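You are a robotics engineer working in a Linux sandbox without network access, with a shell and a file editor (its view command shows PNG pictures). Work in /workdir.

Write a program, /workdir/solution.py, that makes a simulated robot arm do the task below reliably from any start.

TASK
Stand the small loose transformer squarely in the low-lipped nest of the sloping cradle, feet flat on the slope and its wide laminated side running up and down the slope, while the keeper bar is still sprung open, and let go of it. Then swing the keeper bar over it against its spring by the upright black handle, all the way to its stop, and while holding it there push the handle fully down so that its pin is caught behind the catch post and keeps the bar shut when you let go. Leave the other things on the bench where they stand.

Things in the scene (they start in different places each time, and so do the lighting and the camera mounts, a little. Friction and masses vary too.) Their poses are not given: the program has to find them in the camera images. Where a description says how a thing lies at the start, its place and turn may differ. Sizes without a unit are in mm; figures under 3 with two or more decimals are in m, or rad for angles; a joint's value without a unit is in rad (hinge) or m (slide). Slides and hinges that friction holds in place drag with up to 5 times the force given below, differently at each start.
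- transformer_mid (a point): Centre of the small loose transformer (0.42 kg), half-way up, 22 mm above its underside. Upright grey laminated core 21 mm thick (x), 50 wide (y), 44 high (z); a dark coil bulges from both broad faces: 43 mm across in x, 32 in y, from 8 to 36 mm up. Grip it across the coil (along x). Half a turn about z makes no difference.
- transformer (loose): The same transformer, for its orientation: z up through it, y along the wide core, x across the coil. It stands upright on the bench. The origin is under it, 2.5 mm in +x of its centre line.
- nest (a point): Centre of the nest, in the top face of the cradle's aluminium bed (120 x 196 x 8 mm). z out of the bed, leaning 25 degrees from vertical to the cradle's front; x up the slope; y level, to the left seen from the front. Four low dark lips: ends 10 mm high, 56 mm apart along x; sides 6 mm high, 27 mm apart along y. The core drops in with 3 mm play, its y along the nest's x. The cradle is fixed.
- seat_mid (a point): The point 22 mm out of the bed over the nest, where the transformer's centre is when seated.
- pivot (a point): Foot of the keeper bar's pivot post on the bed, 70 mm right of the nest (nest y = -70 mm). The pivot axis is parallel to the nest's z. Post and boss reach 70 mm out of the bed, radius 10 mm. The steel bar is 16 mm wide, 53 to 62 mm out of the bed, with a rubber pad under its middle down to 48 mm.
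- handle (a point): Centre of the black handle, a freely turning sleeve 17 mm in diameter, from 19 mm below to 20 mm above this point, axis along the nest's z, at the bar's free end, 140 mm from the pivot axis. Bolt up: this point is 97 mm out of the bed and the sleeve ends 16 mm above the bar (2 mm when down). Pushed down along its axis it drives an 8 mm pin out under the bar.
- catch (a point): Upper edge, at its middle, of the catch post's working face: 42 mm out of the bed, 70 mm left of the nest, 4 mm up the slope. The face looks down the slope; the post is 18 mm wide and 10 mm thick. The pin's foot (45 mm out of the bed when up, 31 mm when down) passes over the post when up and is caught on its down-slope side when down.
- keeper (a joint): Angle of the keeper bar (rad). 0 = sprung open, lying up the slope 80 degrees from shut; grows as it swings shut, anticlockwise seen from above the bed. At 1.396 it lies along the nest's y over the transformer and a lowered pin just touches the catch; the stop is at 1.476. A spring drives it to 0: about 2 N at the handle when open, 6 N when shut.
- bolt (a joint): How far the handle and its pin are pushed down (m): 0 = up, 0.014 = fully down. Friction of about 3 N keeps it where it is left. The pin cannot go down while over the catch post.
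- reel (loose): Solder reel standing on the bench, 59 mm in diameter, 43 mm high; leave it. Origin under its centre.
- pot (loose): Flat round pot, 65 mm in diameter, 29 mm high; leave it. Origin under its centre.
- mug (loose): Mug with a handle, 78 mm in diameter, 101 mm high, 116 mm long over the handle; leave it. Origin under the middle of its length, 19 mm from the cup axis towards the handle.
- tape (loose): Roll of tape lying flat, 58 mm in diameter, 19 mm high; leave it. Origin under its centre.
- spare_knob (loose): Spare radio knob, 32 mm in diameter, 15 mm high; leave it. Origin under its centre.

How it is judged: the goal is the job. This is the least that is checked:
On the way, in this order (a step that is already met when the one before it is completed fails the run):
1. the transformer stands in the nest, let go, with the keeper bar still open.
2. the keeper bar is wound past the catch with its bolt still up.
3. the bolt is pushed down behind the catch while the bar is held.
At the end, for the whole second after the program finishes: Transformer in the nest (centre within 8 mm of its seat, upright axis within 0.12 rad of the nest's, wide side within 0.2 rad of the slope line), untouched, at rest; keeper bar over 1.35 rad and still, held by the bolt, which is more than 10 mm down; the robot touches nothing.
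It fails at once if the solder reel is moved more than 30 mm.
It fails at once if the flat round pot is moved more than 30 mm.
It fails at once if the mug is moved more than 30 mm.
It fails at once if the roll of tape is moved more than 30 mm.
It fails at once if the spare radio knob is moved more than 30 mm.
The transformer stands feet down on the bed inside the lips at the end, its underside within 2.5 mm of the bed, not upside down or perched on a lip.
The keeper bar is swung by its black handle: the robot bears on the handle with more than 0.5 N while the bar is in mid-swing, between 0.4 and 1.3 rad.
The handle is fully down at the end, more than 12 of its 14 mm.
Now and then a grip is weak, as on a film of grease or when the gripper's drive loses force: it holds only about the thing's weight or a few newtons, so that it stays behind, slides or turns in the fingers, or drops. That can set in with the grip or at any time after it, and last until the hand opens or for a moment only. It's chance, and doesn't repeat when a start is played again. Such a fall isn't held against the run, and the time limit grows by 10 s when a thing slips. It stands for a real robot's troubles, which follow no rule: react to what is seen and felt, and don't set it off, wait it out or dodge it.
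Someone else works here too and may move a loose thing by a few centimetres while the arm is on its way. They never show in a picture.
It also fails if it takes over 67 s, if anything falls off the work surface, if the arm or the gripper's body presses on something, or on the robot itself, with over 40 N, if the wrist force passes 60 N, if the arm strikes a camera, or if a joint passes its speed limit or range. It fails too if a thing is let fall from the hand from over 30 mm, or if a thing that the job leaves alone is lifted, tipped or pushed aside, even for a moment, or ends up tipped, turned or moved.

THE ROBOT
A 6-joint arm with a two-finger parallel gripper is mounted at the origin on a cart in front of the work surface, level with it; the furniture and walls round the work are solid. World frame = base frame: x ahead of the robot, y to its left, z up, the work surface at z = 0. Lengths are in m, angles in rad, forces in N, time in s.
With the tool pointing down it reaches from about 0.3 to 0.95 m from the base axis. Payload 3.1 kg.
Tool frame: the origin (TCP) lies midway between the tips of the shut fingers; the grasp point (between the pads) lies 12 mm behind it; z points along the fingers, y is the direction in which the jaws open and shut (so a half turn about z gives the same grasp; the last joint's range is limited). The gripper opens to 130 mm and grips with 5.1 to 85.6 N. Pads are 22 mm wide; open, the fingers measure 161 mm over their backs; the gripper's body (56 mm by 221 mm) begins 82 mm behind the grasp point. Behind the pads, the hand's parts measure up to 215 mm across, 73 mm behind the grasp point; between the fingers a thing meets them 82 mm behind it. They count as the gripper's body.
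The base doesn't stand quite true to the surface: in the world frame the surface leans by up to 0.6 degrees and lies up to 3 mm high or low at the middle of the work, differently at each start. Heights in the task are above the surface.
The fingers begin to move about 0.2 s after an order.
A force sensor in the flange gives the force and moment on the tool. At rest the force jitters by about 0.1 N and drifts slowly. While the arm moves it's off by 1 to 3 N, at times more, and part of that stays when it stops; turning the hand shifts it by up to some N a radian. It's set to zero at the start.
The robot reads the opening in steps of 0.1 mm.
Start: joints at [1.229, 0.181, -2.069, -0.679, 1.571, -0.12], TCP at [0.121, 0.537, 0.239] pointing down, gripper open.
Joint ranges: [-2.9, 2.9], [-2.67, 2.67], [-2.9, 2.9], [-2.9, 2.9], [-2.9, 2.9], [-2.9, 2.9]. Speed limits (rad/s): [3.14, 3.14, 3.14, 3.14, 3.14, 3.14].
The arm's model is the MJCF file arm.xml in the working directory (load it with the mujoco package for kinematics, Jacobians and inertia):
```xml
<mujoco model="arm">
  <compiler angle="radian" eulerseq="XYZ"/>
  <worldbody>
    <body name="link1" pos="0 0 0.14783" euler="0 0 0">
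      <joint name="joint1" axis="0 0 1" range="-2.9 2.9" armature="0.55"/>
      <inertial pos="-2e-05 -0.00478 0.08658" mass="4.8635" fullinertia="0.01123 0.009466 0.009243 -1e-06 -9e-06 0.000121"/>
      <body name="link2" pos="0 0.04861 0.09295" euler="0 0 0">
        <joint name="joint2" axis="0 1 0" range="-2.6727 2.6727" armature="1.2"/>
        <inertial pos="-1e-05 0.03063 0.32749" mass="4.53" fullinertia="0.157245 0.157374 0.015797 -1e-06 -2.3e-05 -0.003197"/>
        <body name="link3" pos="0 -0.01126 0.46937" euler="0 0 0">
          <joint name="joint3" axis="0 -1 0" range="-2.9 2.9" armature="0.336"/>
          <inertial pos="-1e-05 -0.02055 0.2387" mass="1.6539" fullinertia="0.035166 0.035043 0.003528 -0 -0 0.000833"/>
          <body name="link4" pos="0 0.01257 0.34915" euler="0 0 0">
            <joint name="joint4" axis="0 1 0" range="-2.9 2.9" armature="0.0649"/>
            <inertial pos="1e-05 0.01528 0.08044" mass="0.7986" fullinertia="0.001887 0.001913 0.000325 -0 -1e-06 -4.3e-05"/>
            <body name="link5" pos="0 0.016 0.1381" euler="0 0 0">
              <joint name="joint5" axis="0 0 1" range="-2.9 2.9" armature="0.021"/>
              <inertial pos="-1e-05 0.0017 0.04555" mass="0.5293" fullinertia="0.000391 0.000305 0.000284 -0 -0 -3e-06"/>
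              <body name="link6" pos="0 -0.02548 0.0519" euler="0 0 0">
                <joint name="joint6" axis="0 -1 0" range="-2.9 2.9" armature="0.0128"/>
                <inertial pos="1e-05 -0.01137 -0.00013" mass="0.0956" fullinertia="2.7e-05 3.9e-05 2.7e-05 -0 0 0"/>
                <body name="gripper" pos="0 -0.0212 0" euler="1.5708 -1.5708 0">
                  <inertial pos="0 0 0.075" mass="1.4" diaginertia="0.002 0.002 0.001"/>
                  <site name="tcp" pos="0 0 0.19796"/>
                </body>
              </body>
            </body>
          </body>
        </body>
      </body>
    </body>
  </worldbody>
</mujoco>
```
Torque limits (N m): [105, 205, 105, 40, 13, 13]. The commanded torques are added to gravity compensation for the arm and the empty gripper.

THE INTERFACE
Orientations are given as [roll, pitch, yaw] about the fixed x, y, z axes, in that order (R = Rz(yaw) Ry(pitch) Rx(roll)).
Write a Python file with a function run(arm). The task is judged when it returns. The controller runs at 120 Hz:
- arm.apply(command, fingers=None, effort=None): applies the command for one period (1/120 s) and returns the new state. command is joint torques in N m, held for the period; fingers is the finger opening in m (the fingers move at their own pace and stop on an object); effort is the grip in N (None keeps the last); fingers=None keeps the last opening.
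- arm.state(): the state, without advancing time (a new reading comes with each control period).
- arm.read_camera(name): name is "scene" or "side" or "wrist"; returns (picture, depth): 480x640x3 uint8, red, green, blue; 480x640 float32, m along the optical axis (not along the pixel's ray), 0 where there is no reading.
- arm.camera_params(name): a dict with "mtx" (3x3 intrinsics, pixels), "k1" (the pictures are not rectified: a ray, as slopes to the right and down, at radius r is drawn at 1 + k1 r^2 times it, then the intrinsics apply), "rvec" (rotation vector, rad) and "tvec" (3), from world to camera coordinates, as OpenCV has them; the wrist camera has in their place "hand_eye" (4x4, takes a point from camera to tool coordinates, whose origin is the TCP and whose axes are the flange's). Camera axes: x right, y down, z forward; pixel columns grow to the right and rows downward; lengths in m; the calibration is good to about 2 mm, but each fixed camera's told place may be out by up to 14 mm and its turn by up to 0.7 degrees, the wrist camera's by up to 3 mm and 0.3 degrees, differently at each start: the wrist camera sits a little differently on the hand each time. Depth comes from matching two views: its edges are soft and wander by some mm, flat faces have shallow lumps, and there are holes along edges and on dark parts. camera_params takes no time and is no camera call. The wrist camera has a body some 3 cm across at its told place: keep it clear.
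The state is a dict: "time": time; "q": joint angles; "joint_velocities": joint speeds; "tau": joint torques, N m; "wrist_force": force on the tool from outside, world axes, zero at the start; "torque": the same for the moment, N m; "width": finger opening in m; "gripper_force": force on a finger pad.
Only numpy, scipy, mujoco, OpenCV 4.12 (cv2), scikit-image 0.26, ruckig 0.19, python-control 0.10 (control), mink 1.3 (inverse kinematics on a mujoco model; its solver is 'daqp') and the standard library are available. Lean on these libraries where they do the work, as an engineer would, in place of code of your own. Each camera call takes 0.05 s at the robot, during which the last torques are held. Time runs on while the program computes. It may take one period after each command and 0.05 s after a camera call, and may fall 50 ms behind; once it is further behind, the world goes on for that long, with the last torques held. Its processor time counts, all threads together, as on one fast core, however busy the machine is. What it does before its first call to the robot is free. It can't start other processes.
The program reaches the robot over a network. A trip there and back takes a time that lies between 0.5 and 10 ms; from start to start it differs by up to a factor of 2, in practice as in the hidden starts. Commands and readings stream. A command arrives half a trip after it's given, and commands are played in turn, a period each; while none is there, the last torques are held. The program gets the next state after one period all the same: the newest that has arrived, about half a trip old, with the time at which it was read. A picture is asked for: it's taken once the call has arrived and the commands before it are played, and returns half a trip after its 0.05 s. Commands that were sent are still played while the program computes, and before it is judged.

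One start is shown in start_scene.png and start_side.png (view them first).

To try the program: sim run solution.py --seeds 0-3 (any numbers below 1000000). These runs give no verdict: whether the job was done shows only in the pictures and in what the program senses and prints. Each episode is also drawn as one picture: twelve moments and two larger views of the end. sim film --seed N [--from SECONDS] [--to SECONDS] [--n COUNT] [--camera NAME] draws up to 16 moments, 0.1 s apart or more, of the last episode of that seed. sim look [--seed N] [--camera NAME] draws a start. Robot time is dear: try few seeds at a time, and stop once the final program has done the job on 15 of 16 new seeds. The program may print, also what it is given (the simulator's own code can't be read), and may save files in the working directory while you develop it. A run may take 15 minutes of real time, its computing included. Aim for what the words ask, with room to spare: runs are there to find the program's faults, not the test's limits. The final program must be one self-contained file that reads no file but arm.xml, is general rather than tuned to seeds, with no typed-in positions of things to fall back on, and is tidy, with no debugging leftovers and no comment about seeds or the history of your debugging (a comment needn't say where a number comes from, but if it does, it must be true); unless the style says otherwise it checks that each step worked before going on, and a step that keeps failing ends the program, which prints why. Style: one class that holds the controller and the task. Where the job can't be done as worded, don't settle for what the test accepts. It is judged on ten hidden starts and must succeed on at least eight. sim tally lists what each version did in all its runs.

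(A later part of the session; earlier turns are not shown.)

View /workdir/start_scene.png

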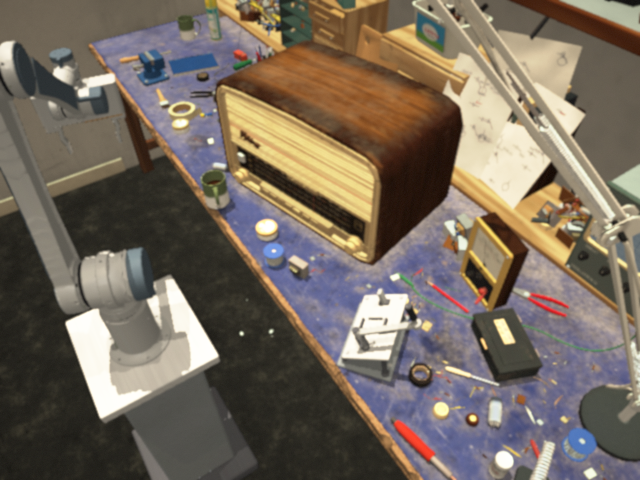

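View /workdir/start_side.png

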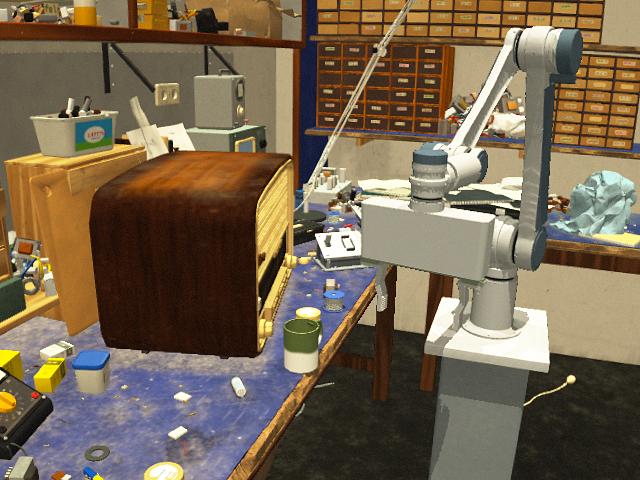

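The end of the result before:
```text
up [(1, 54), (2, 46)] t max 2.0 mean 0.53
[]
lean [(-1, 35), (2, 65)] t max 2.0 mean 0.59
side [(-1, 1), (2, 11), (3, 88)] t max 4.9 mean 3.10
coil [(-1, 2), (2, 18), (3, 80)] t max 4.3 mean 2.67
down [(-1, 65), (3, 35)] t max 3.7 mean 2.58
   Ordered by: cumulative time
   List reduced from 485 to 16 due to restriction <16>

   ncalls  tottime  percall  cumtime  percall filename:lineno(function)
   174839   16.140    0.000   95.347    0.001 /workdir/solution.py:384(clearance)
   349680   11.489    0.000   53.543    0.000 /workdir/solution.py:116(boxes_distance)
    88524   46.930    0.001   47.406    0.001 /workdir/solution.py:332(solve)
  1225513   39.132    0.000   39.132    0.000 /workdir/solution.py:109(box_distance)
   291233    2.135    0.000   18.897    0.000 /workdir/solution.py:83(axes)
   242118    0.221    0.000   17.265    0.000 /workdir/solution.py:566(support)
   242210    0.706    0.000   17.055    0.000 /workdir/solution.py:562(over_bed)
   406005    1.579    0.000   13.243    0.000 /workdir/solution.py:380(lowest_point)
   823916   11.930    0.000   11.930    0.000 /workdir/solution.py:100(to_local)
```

```bash
cd /workdir; cp solution.py dev/solution_dbg.py; sed -i '/DBG/d' solution.py; cat -n solution.py | sed -n '1,620p'
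```

```bash
cd /workdir; sleep 1; sed -n '500,860p' solution.py
```

```bash
cd /workdir; sleep 1; sed -n '860,1300p' solution.py
```

```text
     1	"""Seat the small transformer in the cradle's nest and latch the keeper bar over it.
     2	
     3	Poses are 4x4 matrices in the world frame unless their name says otherwise; lengths are in m.
     4	"""
     5	import itertools
     6	from types import SimpleNamespace
     7	
     8	import cv2
     9	import mink
    10	import mujoco
    11	import numpy as np
    12	import ruckig
    13	from scipy import ndimage
    14	from scipy.interpolate import BSpline
    15	from scipy.optimize import least_squares
    16	from scipy.spatial import cKDTree
    17	from scipy.spatial.transform import Rotation
    18	
    19	MM = 1e-3
    20	DT = 1 / 120
    21	X, Y, Z = np.eye(3)
    22	
    23	# Servo: gains per unit of inertia, plain extra gains for the light wrist, and joint friction.
    24	KP, KD, KI = 500.0, 33.0, 3.0
    25	WRIST_KP = np.array([0, 0, 0, 50, 25, 15.0])
    26	WRIST_KD = np.array([0, 0, 0, 1.0, 0.5, 0])
    27	INTEGRAL_LIMIT = np.array([4, 4, 4, 2, 1.5, 0.3])
    28	DRY_FRICTION = np.array([1.9, 4.7, 3.44, 1.2, 0.29, 0.286])
    29	VISCOUS_FRICTION = np.array([2.1, 2.2, 1.53, 0.67, 0.65, 0.59])
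    30	JOINT_SPEED = np.array([1.2, 1.0, 1.2, 1.6, 1.6, 2.0])
    31	JOINT_MARGIN = 0.06
    32	
    33	# Hand, in the tool frame. Boxes are (centre, half size).
    34	GRASP_DEPTH = 12 * MM
    35	FINGER_PARTS = np.array([[(0, 6, -15), (11, 6, 15)], [(0, 8, -58), (11, 8, 28)]]) * MM  # from a pad
    36	HAND_BOXES = np.array([[(0, 0, -142), (28, 110.5, 57)], [(0, 0, -250), (40, 40, 52)]]) * MM
    37	CAMERA_HALF = np.full(3, 20 * MM)
    38	FULL_OPENING = 130 * MM
    39	EFFORT, FULL_EFFORT = 55.0, 85.0
    40	APPROACH = 55 * MM              # how far short of a grip the hand stops to look
    41	LIFT = 45 * MM                  # how far the transformer is raised before it is carried
    42	HOVER = 28 * MM                 # how far above its place the transformer is brought
    43	ROOMY, TIGHT = 16 * MM, 8 * MM  # clearance that is ample, and the least that will do
    44	REGRIP_COST = 2.5               # what a plan is charged for setting the transformer down on the way
    45	
    46	# Transformer, about its centre.
    47	CORE = np.array([10.5, 25, 22]) * MM
    48	COIL = np.array([21.5, 16, 14]) * MM
    49	COIL_SEEN = np.array([19, 15, 12.5]) * MM   # the coil without its solder tags
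    50	WIDTHS = 2 * np.maximum(CORE, COIL)
    51	WEIGHT = 0.42 * 9.81
    52	GOOD_FIT, SURE_FIT = 0.85, 0.92 # share of its pixels that must agree with the fitted shape
    53	
    54	# Cradle, in the nest's frame.
    55	SLOPE = np.radians(25)
    56	SEAT_HEIGHT = 22 * MM
    57	LIPS = np.array([[(31, 0, 5), (3, 14, 5)], [(-31, 0, 5), (3, 14, 5)],
    58	                 [(0, 15.5, 3), (20, 2, 3)], [(0, -15.5, 3), (20, 2, 3)]]) * MM
    59	POSTS = np.array([[(9, 70, 21), (5, 9, 21)], [(5, 70, 3), (15, 9, 3)],
    60	                  [(0, -70, 35), (12, 12, 35)]]) * MM
    61	PIVOT = np.array([0, -70, 0]) * MM
    62	BAR_LENGTH = 140 * MM
    63	BAR_SHUT, BAR_STOP = 1.396, 1.476
    64	HANDLE_GRIP_HEIGHT, HANDLE_TOP = 100 * MM, 117 * MM
    65	HANDLE_WIDTH, HANDLE_OPENING = 17 * MM, 50 * MM
    66	BOLT_TRAVEL, BOLT_DOWN = 14 * MM, 13 * MM
    67	
    68	
    69	def frame(rotation=np.eye(3), position=(0, 0, 0)):
    70	    pose = np.eye(4)
    71	    pose[:3, :3], pose[:3, 3] = rotation, position
    72	    return pose
    73	
    74	
    75	def shift(vector):
    76	    return frame(position=vector)
    77	
    78	
    79	def turn(vector):
    80	    return frame(Rotation.from_rotvec(vector).as_matrix())
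    81	
    82	
    83	def axes(z, x, position):
    84	    """Pose with the given z axis and its x axis as near to `x` as can be."""
    85	    z = z / np.linalg.norm(z)
    86	    x = x - z * (x @ z)
    87	    x = x / np.linalg.norm(x)
    88	    return frame(np.column_stack([x, np.cross(z, x), z]), position)
    89	
    90	
    91	def nudge(pose, x):
    92	    """Move a pose by six small numbers, each worth about a millimetre at the transformer's edge."""
    93	    return pose @ frame(cv2.Rodrigues(x[3:] / 25)[0], x[:3] * MM)
    94	
    95	
    96	def to_world(pose, points):
    97	    return points @ pose[:3, :3].T + pose[:3, 3]
    98	
    99	
   100	def to_local(pose, points):
   101	    return (points - pose[:3, 3]) @ pose[:3, :3]
   102	
   103	
   104	def angle_between(a, b):
   105	    """Angle of the turn that takes pose a to pose b."""
   106	    return np.arccos(np.clip((np.sum(a[:3, :3] * b[:3, :3]) - 1) / 2, -1, 1))
   107	
   108	
   109	def box_distance(points, half):
   110	    """Signed distance from a box about the origin."""
   111	    x, y, z = (np.abs(points) - half).T
   112	    outside = np.sqrt(np.maximum(x, 0) ** 2 + np.maximum(y, 0) ** 2 + np.maximum(z, 0) ** 2)
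   113	    return outside + np.minimum(np.maximum(np.maximum(x, y), z), 0)
   114	
   115	
   116	def boxes_distance(points, boxes):
   117	    return np.min([box_distance(points - centre, half) for centre, half in boxes], axis=0)
   118	
   119	
   120	def corners(centre, half):
   121	    return centre + half * np.array(list(itertools.product((-1, 1), repeat=3)))
   122	
   123	
   124	def transformer_distance(pose, points):
   125	    local = to_local(pose, points)
   126	    return np.minimum(box_distance(local, CORE), box_distance(local, COIL))
   127	
   128	
   129	def project(camera, points):
   130	    """Pixel columns and rows of points given in the camera's frame."""
   131	    slopes = points[:, :2] / np.maximum(points[:, 2:], 1e-3)
   132	    bend = 1 + camera.params["k1"] * np.minimum(np.sum(slopes ** 2, axis=1, keepdims=True), 1.5)
   133	    return np.round(slopes * bend * camera.matrix[0, 0] + camera.matrix[:2, 2]).astype(int)
   134	
   135	
   136	def thin(points, size):
   137	    """Keep one point for each occupied cube of a grid."""
   138	    keys = np.floor(points / size).astype(np.int64) @ np.array([1, 1 << 16, 1 << 32])
   139	    return points[np.unique(keys, return_index=True)[1]]
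   140	
   141	
   142	def refine_plane(points, centre, normal, tolerances):
   143	    for tolerance in tolerances:
   144	        inliers = points[np.abs((points - centre) @ normal) < tolerance]
   145	        if len(inliers) < 10:
   146	            break
   147	        centre = inliers.mean(axis=0)
   148	        fitted = np.linalg.eigh(np.cov(inliers.T))[1][:, 0]
   149	        normal = fitted * np.sign(fitted @ normal)
   150	    return centre, normal
   151	
   152	
   153	def square_grip(axis, sign):
   154	    """The hand's attitude in the transformer's frame, with the jaws along one of its axes."""
   155	    along = -X if axis == 2 else -Z
   156	    return axes(along, np.cross(sign * np.eye(3)[axis], along), np.zeros(3))
   157	
   158	
   159	def crowding(gap):
   160	    """What a plan is charged for leaving only this much clearance."""
   161	    return max(ROOMY - gap, 0) / (5 * MM)
   162	
   163	
   164	def largest_plane(points, span, tolerance, tries, accept=None):
   165	    """RANSAC for the best supported flat patch of radius `span`; returns its centre and normal."""
   166	    rng = np.random.default_rng(0)
   167	    sample = points[rng.permutation(len(points))[:2000]]
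   168	    first = sample[rng.integers(len(sample), size=tries)]
   169	    best, best_count = None, 0
   170	    for origin, near in zip(first, cKDTree(sample).query_ball_point(first, span)):
   171	        a, b = sample[[near[i] for i in rng.integers(len(near), size=2)]] - origin
   172	        normal = np.cross(a, b)
   173	        if np.linalg.norm(normal) < 0.05 * span ** 2:
   174	            continue
   175	        normal *= np.copysign(1, normal[2]) / np.linalg.norm(normal)
   176	        count = np.sum(np.abs((sample[near] - origin) @ normal) < tolerance)
   177	        if count > best_count and (accept is None or accept(normal)):
   178	            best, best_count = (origin, normal), count
   179	    if best is None:
   180	        return None
   181	    for _ in range(3):
   182	        patch = points[np.linalg.norm(points - best[0], axis=1) < span]
   183	        best = refine_plane(patch, *best, [tolerance])
   184	    return best
   185	
   186	
   187	def clusters(points, cell):
   188	    """Split points into groups that hang together when seen from above."""
   189	    if not len(points):
   190	        return []
   191	    cells = tuple(((points[:, :2] - points[:, :2].min(axis=0)) / cell).astype(int).T)
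   192	    grid = np.zeros([c.max() + 1 for c in cells], bool)
   193	    grid[cells] = True
   194	    labels, count = ndimage.label(grid, np.ones((3, 3)))
   195	    return [points[labels[cells] == k + 1] for k in range(count)]
   196	
   197	
   198	class KeeperJob:
   199	    """The arm's controller and the task. A step that cannot be done raises RuntimeError."""
   200	
   201	    def __init__(self, arm):
   202	        self.arm = arm
   203	        self.model = mujoco.MjModel.from_xml_path("arm.xml")
   204	        self.model.opt.gravity[:] = 0
   205	        self.data = mujoco.MjData(self.model)
   206	        self.configuration = mink.Configuration(self.model)
   207	        self.tcp_task = mink.FrameTask("tcp", "site", position_cost=1.0, orientation_cost=1.0)
   208	        self.cameras = {name: self.camera_model(name) for name in ("scene", "wrist")}
   209	        self.hand_eye = np.array(self.cameras["wrist"].params["hand_eye"])
   210	
   211	        self.state = arm.state()
   212	        self.reference = np.array(self.state["q"])
   213	        self.motor_angles = self.reference.copy()
   214	        self.integral = np.zeros(6)
   215	        self.force = np.zeros(3)        # smoothed wrist force
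   216	        self.load = np.zeros(3)         # force the tool has to exert, fed forward
   217	        self.opening, self.effort = FULL_OPENING, EFFORT
   218	        self.gripping = False
   219	        self.weak_time = 0.0            # how long the pads have pressed less than ordered
   220	
   221	        self.bench = np.eye(4)
   222	        self.nest = None
   223	        self.obstacles = np.zeros((0, 3))
   224	        self.bench_points = np.zeros((0, 3))
   225	        self.berth = 35 * MM            # gap kept while travelling; wide until the map is trued
   226	        self.held = None                # the transformer's pose in the tool frame, while carried
   227	        self.tumbled = False            # it has had a fall and may even be upside down
   228	        self.swing_style = None
   229	        self.raised_top = 0.0           # height of the handle's top as seen with the bolt up
   230	
   231	    def say(self, text):
   232	        print(f"{self.state['time']:5.1f} s  {text}")
   233	
   234	    # ---------------------------------------------------------------- servo
   235	
   236	    def send(self, torque):
   237	        self.state = self.arm.apply(torque, fingers=self.opening, effort=self.effort)
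   238	        if self.gripping and self.state["gripper_force"] < 0.87 * self.effort:
   239	            self.weak_time += DT
   240	            self.effort = FULL_EFFORT   # answer a slackening grip by squeezing harder
   241	        else:
   242	            self.weak_time = 0.0
   243	        self.force += 0.25 * (self.state["wrist_force"] - self.force)
   244	
   245	    def load_torque(self):
   246	        jacobian = np.zeros((3, 6))
   247	        mujoco.mj_jacSite(self.model, self.data, jacobian, None, 0)
   248	        return jacobian.T @ self.load
   249	
   250	    def tick(self, q, velocity=np.zeros(6), acceleration=np.zeros(6)):
   251	        """One period of computed-torque control with friction feed-forward."""
   252	        measured, speed = self.state["q"], self.state["joint_velocities"]
   253	        self.data.qpos[:], self.data.qvel[:] = measured, velocity
   254	        mujoco.mj_forward(self.model, self.data)
   255	        inertia = np.zeros((6, 6))
   256	        mujoco.mj_fullM(self.model, self.data, inertia)
   257	        # Fast feedback uses the integrated motor speed, so that backlash cannot make it chatter.
   258	        play = (self.motor_angles + speed * DT - measured) * (1 - 4 * DT)
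   259	        self.motor_angles = measured + np.clip(play, -0.004, 0.004)
   260	        error, lag = q - velocity * DT - self.motor_angles, velocity - speed
   261	        spring = KP * inertia @ error + WRIST_KP * error
   262	        self.integral = np.clip(self.integral + KI * DT * spring, -INTEGRAL_LIMIT, INTEGRAL_LIMIT)
   263	        sense = np.clip((velocity + acceleration * DT) / 0.004 + error / 0.003, -1, 1)
   264	        self.reference = q
   265	        self.send(inertia @ (acceleration + KD * lag) + WRIST_KD * lag + spring + self.integral
   266	                  + 0.9 * DRY_FRICTION * sense + VISCOUS_FRICTION * velocity
   267	                  + self.data.qfrc_bias + self.load_torque())
   268	
   269	    def hold(self, seconds):
   270	        for _ in range(round(seconds / DT)):
   271	            self.tick(self.reference)
   272	
   273	    def rest(self):
   274	        """Leave the arm to its joint friction, so that it stays put through a pause."""
   275	        self.data.qpos[:] = self.state["q"]
   276	        mujoco.mj_forward(self.model, self.data)
   277	        self.integral[:] = 0
   278	        for _ in range(2):
   279	            self.send(self.load_torque())
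   280	
   281	    def follow(self, spline, watch=None):
   282	        """Run along a joint path and come to rest. Returns False if `watch` cut the move short."""
   283	        request, profile = ruckig.InputParameter(1), ruckig.Trajectory(1)
   284	        request.target_position = [spline.t[-1]]
   285	        request.max_velocity, request.max_acceleration, request.max_jerk = [1.0], [3.5], [25.0]
   286	        ruckig.Ruckig(1).calculate(request, profile)
   287	        for t in np.arange(DT, profile.duration + DT, DT):
   288	            (s,), (rate,), (gain,) = profile.at_time(t)
   289	            slope = spline(s, 1)
   290	            self.tick(spline(s), slope * rate, spline(s, 2) * rate ** 2 + slope * gain)
   291	            if watch is not None and watch():
   292	                self.reference = np.array(self.state["q"])
   293	                self.integral[:] = 0
   294	                self.hold(0.15)
   295	                self.rest()
   296	                return False
   297	        self.hold(0.1)
   298	        self.rest()
   299	        return True
   300	
   301	    def force_watch(self, limit, direction=None, memory=np.inf):
   302	        """A watch that trips when the wrist force changes by `limit`, forgetting slow drift."""
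   303	        zero = self.force.copy()
   304	
   305	        def tripped():
   306	            change = self.force - zero
   307	            zero[:] += change * DT / memory
   308	            along = 0 if direction is None else change @ direction
   309	            size = np.linalg.norm(change)
   310	            return size > limit if direction is None else along > limit or size > limit + 15
< truncated lines 311-384 >
...g, obstacles, held=None):
   385	        """Least gap, up to 50 mm, from the hand and what it holds to the obstacles and the bench.
   386	
   387	        What is near the fingers is seen from close by, so their gaps count for more.
   388	        """
   389	        fingers, body = self.finger_boxes(opening), [*HAND_BOXES, (self.hand_eye[:3, 3], CAMERA_HALF)]
   390	        gap = min(50 * MM, 3 * self.lowest_point(pose, fingers[:2]), self.lowest_point(pose, body))
   391	        local = to_local(pose, obstacles)
   392	        local = local[(np.abs(local[:, 0]) < 0.14) & (np.abs(local[:, 1]) < 0.165) & (local[:, 2] < 0.1)]
   393	        if len(local) < 3:
   394	            return gap
   395	        distance = boxes_distance(local, body)
   396	        tips = (np.abs(local[:, 0]) < 0.08) & (local[:, 2] > -0.1)
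   397	        distance[tips] = np.minimum(distance[tips], boxes_distance(local[tips], fingers) + 6 * MM)
   398	        if held is not None:
   399	            distance[tips] = np.minimum(distance[tips], transformer_distance(held, local[tips]))
   400	        return min(gap, np.partition(distance, 2)[2])
   401	
   402	    def room(self, poses, opening, obstacles):
   403	        """Least clearance over several tool poses; zero if one is too tight or out of reach."""
   404	        gap = np.inf
   405	        for pose in poses:
   406	            gap = min(gap, self.clearance(pose, opening, obstacles))
   407	            if gap < TIGHT:
   408	                return 0.0
   409	        return gap if all(self.solve(pose) is not None for pose in poses) else 0.0
   410	
   411	    def route(self, goal, speed):
   412	        """A path to `goal` that keeps clear of all that was seen, raised or drawn back if need be."""
   413	        start = self.tool_pose(self.reference)
   414	        opening = self.state["width"] if self.held is not None else self.opening
   415	        ends = [self.clearance(pose, opening, self.obstacles, self.held) for pose in (start, goal)]
   416	        best, best_slack = None, -8 * MM
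   417	        for rise, back in ((0, 0), (30, 0), (30, 25), (60, 0), (60, 30), (60, 60), (120, 30),
   418	                           (120, 80), (200, 80)):
   419	            vias = []
   420	            if rise:
   421	                level = max(start[2, 3], goal[2, 3]) - 30 * MM
   422	                vias = [shift(Z * (max(level - pose[2, 3], 0) / 2 + rise * MM) - X * back * MM) @ pose
   423	                        for pose in (start, goal)]
   424	            spline = self.path(vias + [goal], speed)
   425	            if spline is None:
   426	                continue
   427	            slack = np.inf
   428	            for s in np.linspace(0, spline.t[-1], int(spline.t[-1] / 0.06) + 3):
   429	                wanted = min(self.berth, ends[0] + 0.03 * s, ends[1] + 0.03 * (spline.t[-1] - s))
   430	                gap = self.clearance(self.tool_pose(spline(s)), opening, self.obstacles, self.held)
   431	                slack = min(slack, gap - wanted)
   432	                if slack < best_slack:
   433	                    break
   434	            if slack > -2 * MM:
   435	                return spline
   436	            if slack > best_slack:
   437	                best, best_slack = spline, slack
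   438	        if best is None:
   439	            raise RuntimeError(f"no clear way to {goal[:3, 3].round(3)}")
   440	        return best
   441	
   442	    def travel(self, goal, speed=0.45, watch=None):
   443	        """Move through free space. Returns False if `watch` cut the move short."""
   444	        for _ in range(2):
   445	            spline = self.route(goal, speed)
   446	            bump = self.force_watch(18.0, memory=0.5)
   447	            if self.follow(spline, lambda: bump() or (watch is not None and watch())):
   448	                return True
   449	            if watch is not None and watch():
   450	                return False
   451	            self.say("bumped into something; backing off")
   452	            self.slide([shift(Z * 20 * MM - X * 20 * MM) @ self.tool_pose()], 0.1)
   453	        raise RuntimeError("the way is blocked")
   454	
   455	    def slide(self, poses, speed, watch=None):
   456	        """Move in straight lines close to things. Returns False if `watch` cut the move short."""
   457	        spline = self.path(poses, speed)
   458	        if spline is None:
   459	            raise RuntimeError(f"cannot reach {poses[-1][:3, 3].round(3)}")
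   460	        return self.follow(spline, watch or self.force_watch(25.0))
   461	
   462	    def withdraw(self):
   463	        """Draw the fingers back along themselves, or straight up where the arm cannot do that."""
   464	        goal = self.tool_pose() @ shift(-Z * APPROACH)
   465	        self.slide([goal if self.solve(goal) is not None else shift(Z * APPROACH) @ self.tool_pose()], 0.2)
   466	
   467	    # ---------------------------------------------------------------- seeing
   468	
   469	    def camera_model(self, name):
   470	        params = self.arm.camera_params(name)
   471	        matrix, distortion = np.array(params["mtx"]), np.array([params["k1"], 0, 0, 0])
   472	        pixels = np.mgrid[:480, :640][::-1].reshape(2, -1).T.astype(np.float32)
   473	        slopes = cv2.undistortPoints(pixels[:, None], matrix, distortion).reshape(480, 640, 2)
   474	        rays = np.dstack([slopes, np.ones((480, 640), np.float32)])
   475	        return SimpleNamespace(params=params, matrix=matrix, rays=rays)
   476	
   477	    def look(self, name="wrist"):
   478	        """Take a picture and turn it into world points, without the hand and blurred edges."""
   479	        self.rest()
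   480	        picture, depth = self.arm.read_camera(name)
   481	        self.state = self.arm.state()
   482	        camera, tool = self.cameras[name], self.tool_pose()
   483	        kernel = np.ones((3, 3), np.uint8)
   484	        spread = cv2.dilate(depth, kernel) - cv2.erode(np.where(depth > 0, depth, 99), kernel)
   485	        valid = (depth > 0) & (spread < 12 * depth / camera.matrix[0, 0])
   486	        in_camera = camera.rays * depth[..., None]
   487	        hand = np.zeros_like(valid)
   488	        if name == "wrist":
   489	            pose = tool @ self.hand_eye
   490	            hand = (depth > 0) & (depth < 0.11)
   491	            close = (depth >= 0.11) & (depth < 0.21)
   492	            fingers = self.finger_boxes(self.state["width"]) + [HAND_BOXES[0]]
   493	            hand[close] = boxes_distance(to_world(self.hand_eye, in_camera[close]), fingers) < 4 * MM
   494	            hand = cv2.dilate(hand.astype(np.uint8), np.ones((7, 7), np.uint8)) > 0
   495	        else:
   496	            rotation = Rotation.from_rotvec(np.ravel(camera.params["rvec"])).as_matrix()
   497	            pose = np.linalg.inv(frame(rotation, np.ravel(camera.params["tvec"])))
   498	        valid &= ~hand
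   499	        return SimpleNamespace(camera=camera, pose=pose, tool=tool, picture=picture, depth=depth,
   500	                               valid=valid, hand=hand, colours=picture[valid], points=to_world(pose, in_camera[valid]))
   501	
   502	    @staticmethod
   503	    def fit_bench(points, tolerances=(12 * MM, 4 * MM, 2 * MM)):
   504	        ahead = points[(points[:, 0] > 0.3) & (np.hypot(points[:, 0], points[:, 1]) < 0.95)]
   505	        centre, normal = refine_plane(ahead[::5], np.zeros(3), Z, tolerances)
   506	        return axes(normal, X, centre)
   507	
   508	    def remember(self, view, transformer=None):
   509	        """Bring the map of obstacles up to date: what the view covers replaces what was there."""
   510	        if transformer is not None:
   511	            self.obstacles = self.obstacles[transformer_distance(transformer, self.obstacles) > 14 * MM]
   512	        local = to_local(view.pose, self.obstacles)
   513	        column, row = project(view.camera, local).T
   514	        inside = (column >= 0) & (column < 640) & (row >= 0) & (row < 480)
   515	        pixel = row[inside], column[inside]
   516	        covered = np.zeros(len(local), bool)
   517	        covered[inside] = view.valid[pixel] & (local[inside, 2] < view.depth[pixel] + 10 * MM)
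   518	        self.obstacles = self.obstacles[~covered]
   519	        self.add_to_map(view.points[::3])
   520	
   521	    def add_to_map(self, points):
   522	        points = points[(points[:, 0] > 0.28) & (np.linalg.norm(points, axis=1) < 1.0)]
   523	        height = to_local(self.bench, points)[:, 2]
   524	        self.bench_points = thin(np.vstack([self.bench_points, points[np.abs(height) < 4 * MM]]), 10 * MM)
   525	        obstacles = thin(np.vstack([points[(height > 10 * MM) & (height < 0.6)], self.obstacles]), 6 * MM)
   526	        if self.nest is not None:
   527	            in_lips = box_distance(to_local(self.nest, obstacles), np.array([38, 22, 14]) * MM) < 0
   528	            obstacles = obstacles[~in_lips]
   529	        self.obstacles = obstacles
   530	
   531	    def find_bed(self, points, bench, tolerance):
   532	        """The cradle's bed as the largest patch with its slope; x points up the slope."""
   533	        up = bench[:3, 2]
   534	        height = to_local(bench, points)[:, 2]
   535	        points = points[(height > 25 * MM) & (height < 0.13) & (points[:, 0] > 0.28)
   536	                        & (np.linalg.norm(points, axis=1) < 0.85)]
   537	        plane = len(points) > 200 and largest_plane(
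   538	            points, 0.11, tolerance, 400, lambda normal: abs(np.arccos(normal @ up) - SLOPE) < 0.1)
   539	        return axes(plane[1], up, plane[0]) if plane else None
   540	
   541	    def find_nest(self, view):
   542	        """The nest's pose from a close view: the bed's plane, then the lips' pattern within it."""
   543	        bed = self.find_bed(view.points[::4], self.fit_bench(view.points),
   544	                            1.5 * MM)
   545	        if bed is None:
   546	            return None
   547	        local = to_local(bed, view.points)
   548	        local = local[(np.abs(local[:, :2]).max(axis=1) < 80 * MM) & (np.abs(local[:, 2] - 5 * MM) < 9 * MM)]
   549	        cell, edges = 0.5 * MM, np.linspace(-80 * MM, 80 * MM, 321)
   550	        total, count = (ndimage.gaussian_filter(np.histogram2d(*local[:, :2].T, edges, weights=w)[0], 2)
   551	                        for w in (local[:, 2] / MM, None))
   552	        relief = total / np.maximum(count, 0.02)
   553	        grid = np.mgrid[-85:85, -55:55].transpose(1, 2, 0) * cell + cell / 2
   554	        pattern = sum(np.all(np.abs(grid - centre[:2]) < half[:2], axis=2) * half[2] for centre, half in LIPS)
   555	        pattern = ndimage.gaussian_filter(pattern / MM, 3)
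   556	        match = cv2.matchTemplate(np.float32(relief), np.float32(pattern), cv2.TM_CCOEFF_NORMED)
   557	        if match.max() < 0.7:
   558	            return None
   559	        peak = np.array(ndimage.center_of_mass(np.maximum(match - match.max() + 0.05, 0)))
   560	        return bed @ shift(np.r_[edges[0] + (peak + np.array(pattern.shape) / 2) * cell, 0])
   561	
   562	    def over_bed(self, points):
   563	        plan = to_local(axes(self.bench[:3, 2], self.nest[:3, 0], self.nest[:3, 3]), points)
   564	        return (np.abs(plan[..., 0]) < 72 * MM) & (np.abs(plan[..., 1]) < 108 * MM)
   565	
   566	    def support(self, pose):
   567	        """The normal of what a thing at `pose` rests on."""
   568	        return (self.nest if self.over_bed(pose[:3, 3]) else self.bench)[:3, 2]
   569	
   570	    def ground_gap(self, pose):
   571	        """How far the transformer's lowest corner is above the bench."""
   572	        return self.lowest_point(pose, [(0, CORE), (0, COIL - 1 * MM)])
   573	
   574	    def unrest(self, pose):
   575	        """By how much, beyond measuring error, a pose away from the cradle misses the bench."""
   576	        return 0.0 if self.over_bed(pose[:3, 3]) else max(abs(self.ground_gap(pose) - MM) - 2.5 * MM, 0.0)
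   577	
   578	    def loose_points(self, points):
   579	        """The points that belong to neither bench nor cradle, and their height over either."""
   580	        height = to_local(self.bench, points)[:, 2]
   581	        points, height = points[height > 5 * MM], height[height > 5 * MM]
   582	        local = to_local(self.nest, points)
   583	        over_bed = self.over_bed(points)
   584	        bar = to_local(self.bar_frame(0.0), points) - np.array([75, 0, 85]) * MM
   585	        cradle = (box_distance(bar, np.array([80, 13, 42]) * MM) < 4 * MM) | over_bed & (
   586	            (local[:, 2] < 4 * MM) | (boxes_distance(local, np.vstack([LIPS, POSTS])) < 3.5 * MM))
   587	        return points[~cradle], np.where(over_bed, local[:, 2], height)[~cradle]
   588	
   589	    @staticmethod
   590	    def rough_fit(points, guess, reach):
   591	        """Pull the transformer's shape onto those of the points that are within `reach` of it."""
   592	        points = points[transformer_distance(guess, points) < reach]
   593	        if len(points) < 30:
   594	            return guess
   595	        sample = points[::len(points) // 300 + 1]
   596	        fit = least_squares(lambda x: transformer_distance(nudge(guess, x), sample) / MM, np.zeros(6),
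   597	                            loss="cauchy", f_scale=2.0, max_nfev=10, xtol=1e-2, ftol=1e-2)
   598	        return nudge(guess, fit.x)
   599	
   600	    def fine_fit(self, view, guess, steps):
   601	        """Match a drawn depth picture of the transformer to the real one; returns pose and score."""
   602	        centre = to_local(view.pose, guess[:3, 3])
   603	        pixel = centre[2] / view.camera.matrix[0, 0]
   604	        reach, stride = int(42 * MM / pixel), max(1, round(0.75 * MM / pixel))
   605	        column, row = np.clip(project(view.camera, centre[None])[0], 0, (639, 479))
   606	        window = np.s_[max(row - reach, 0):row + reach:stride, max(column - reach, 0):column + reach:stride]
   607	        rays, depth = view.camera.rays[window], view.depth[window]
   608	        far = centre[2] + 8 * MM
   609	        usable = (depth > centre[2] - 40 * MM) & ~view.hand[window]
   610	        seen = np.minimum(np.where(depth > 0, depth, cv2.medianBlur(depth, 5)), far)
   611	        spread = 1 * MM + 1.5 / stride * np.hypot(*np.gradient(cv2.GaussianBlur(seen, (0, 0), 1.5)))
   612	        # The camera shows things a little too wide across the line of sight, and with soft edges.
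   613	        sight = to_local(guess, view.pose[:3, 3])
   614	        swell = 1.7 * pixel * (1 - sight ** 2 / (sight @ sight))
   615	
   616	        def draw(x):
   617	            eye = np.float32(np.linalg.inv(nudge(guess, x)) @ view.pose)
   618	            inverse = 1 / (np.tensordot(eye[:3, :3], rays, (1, 2)) + 1e-9)
   619	            drawn = np.full(depth.shape, far + 15 * MM, np.float32)
   620	            for half in (CORE + swell, COIL_SEEN + swell):
```

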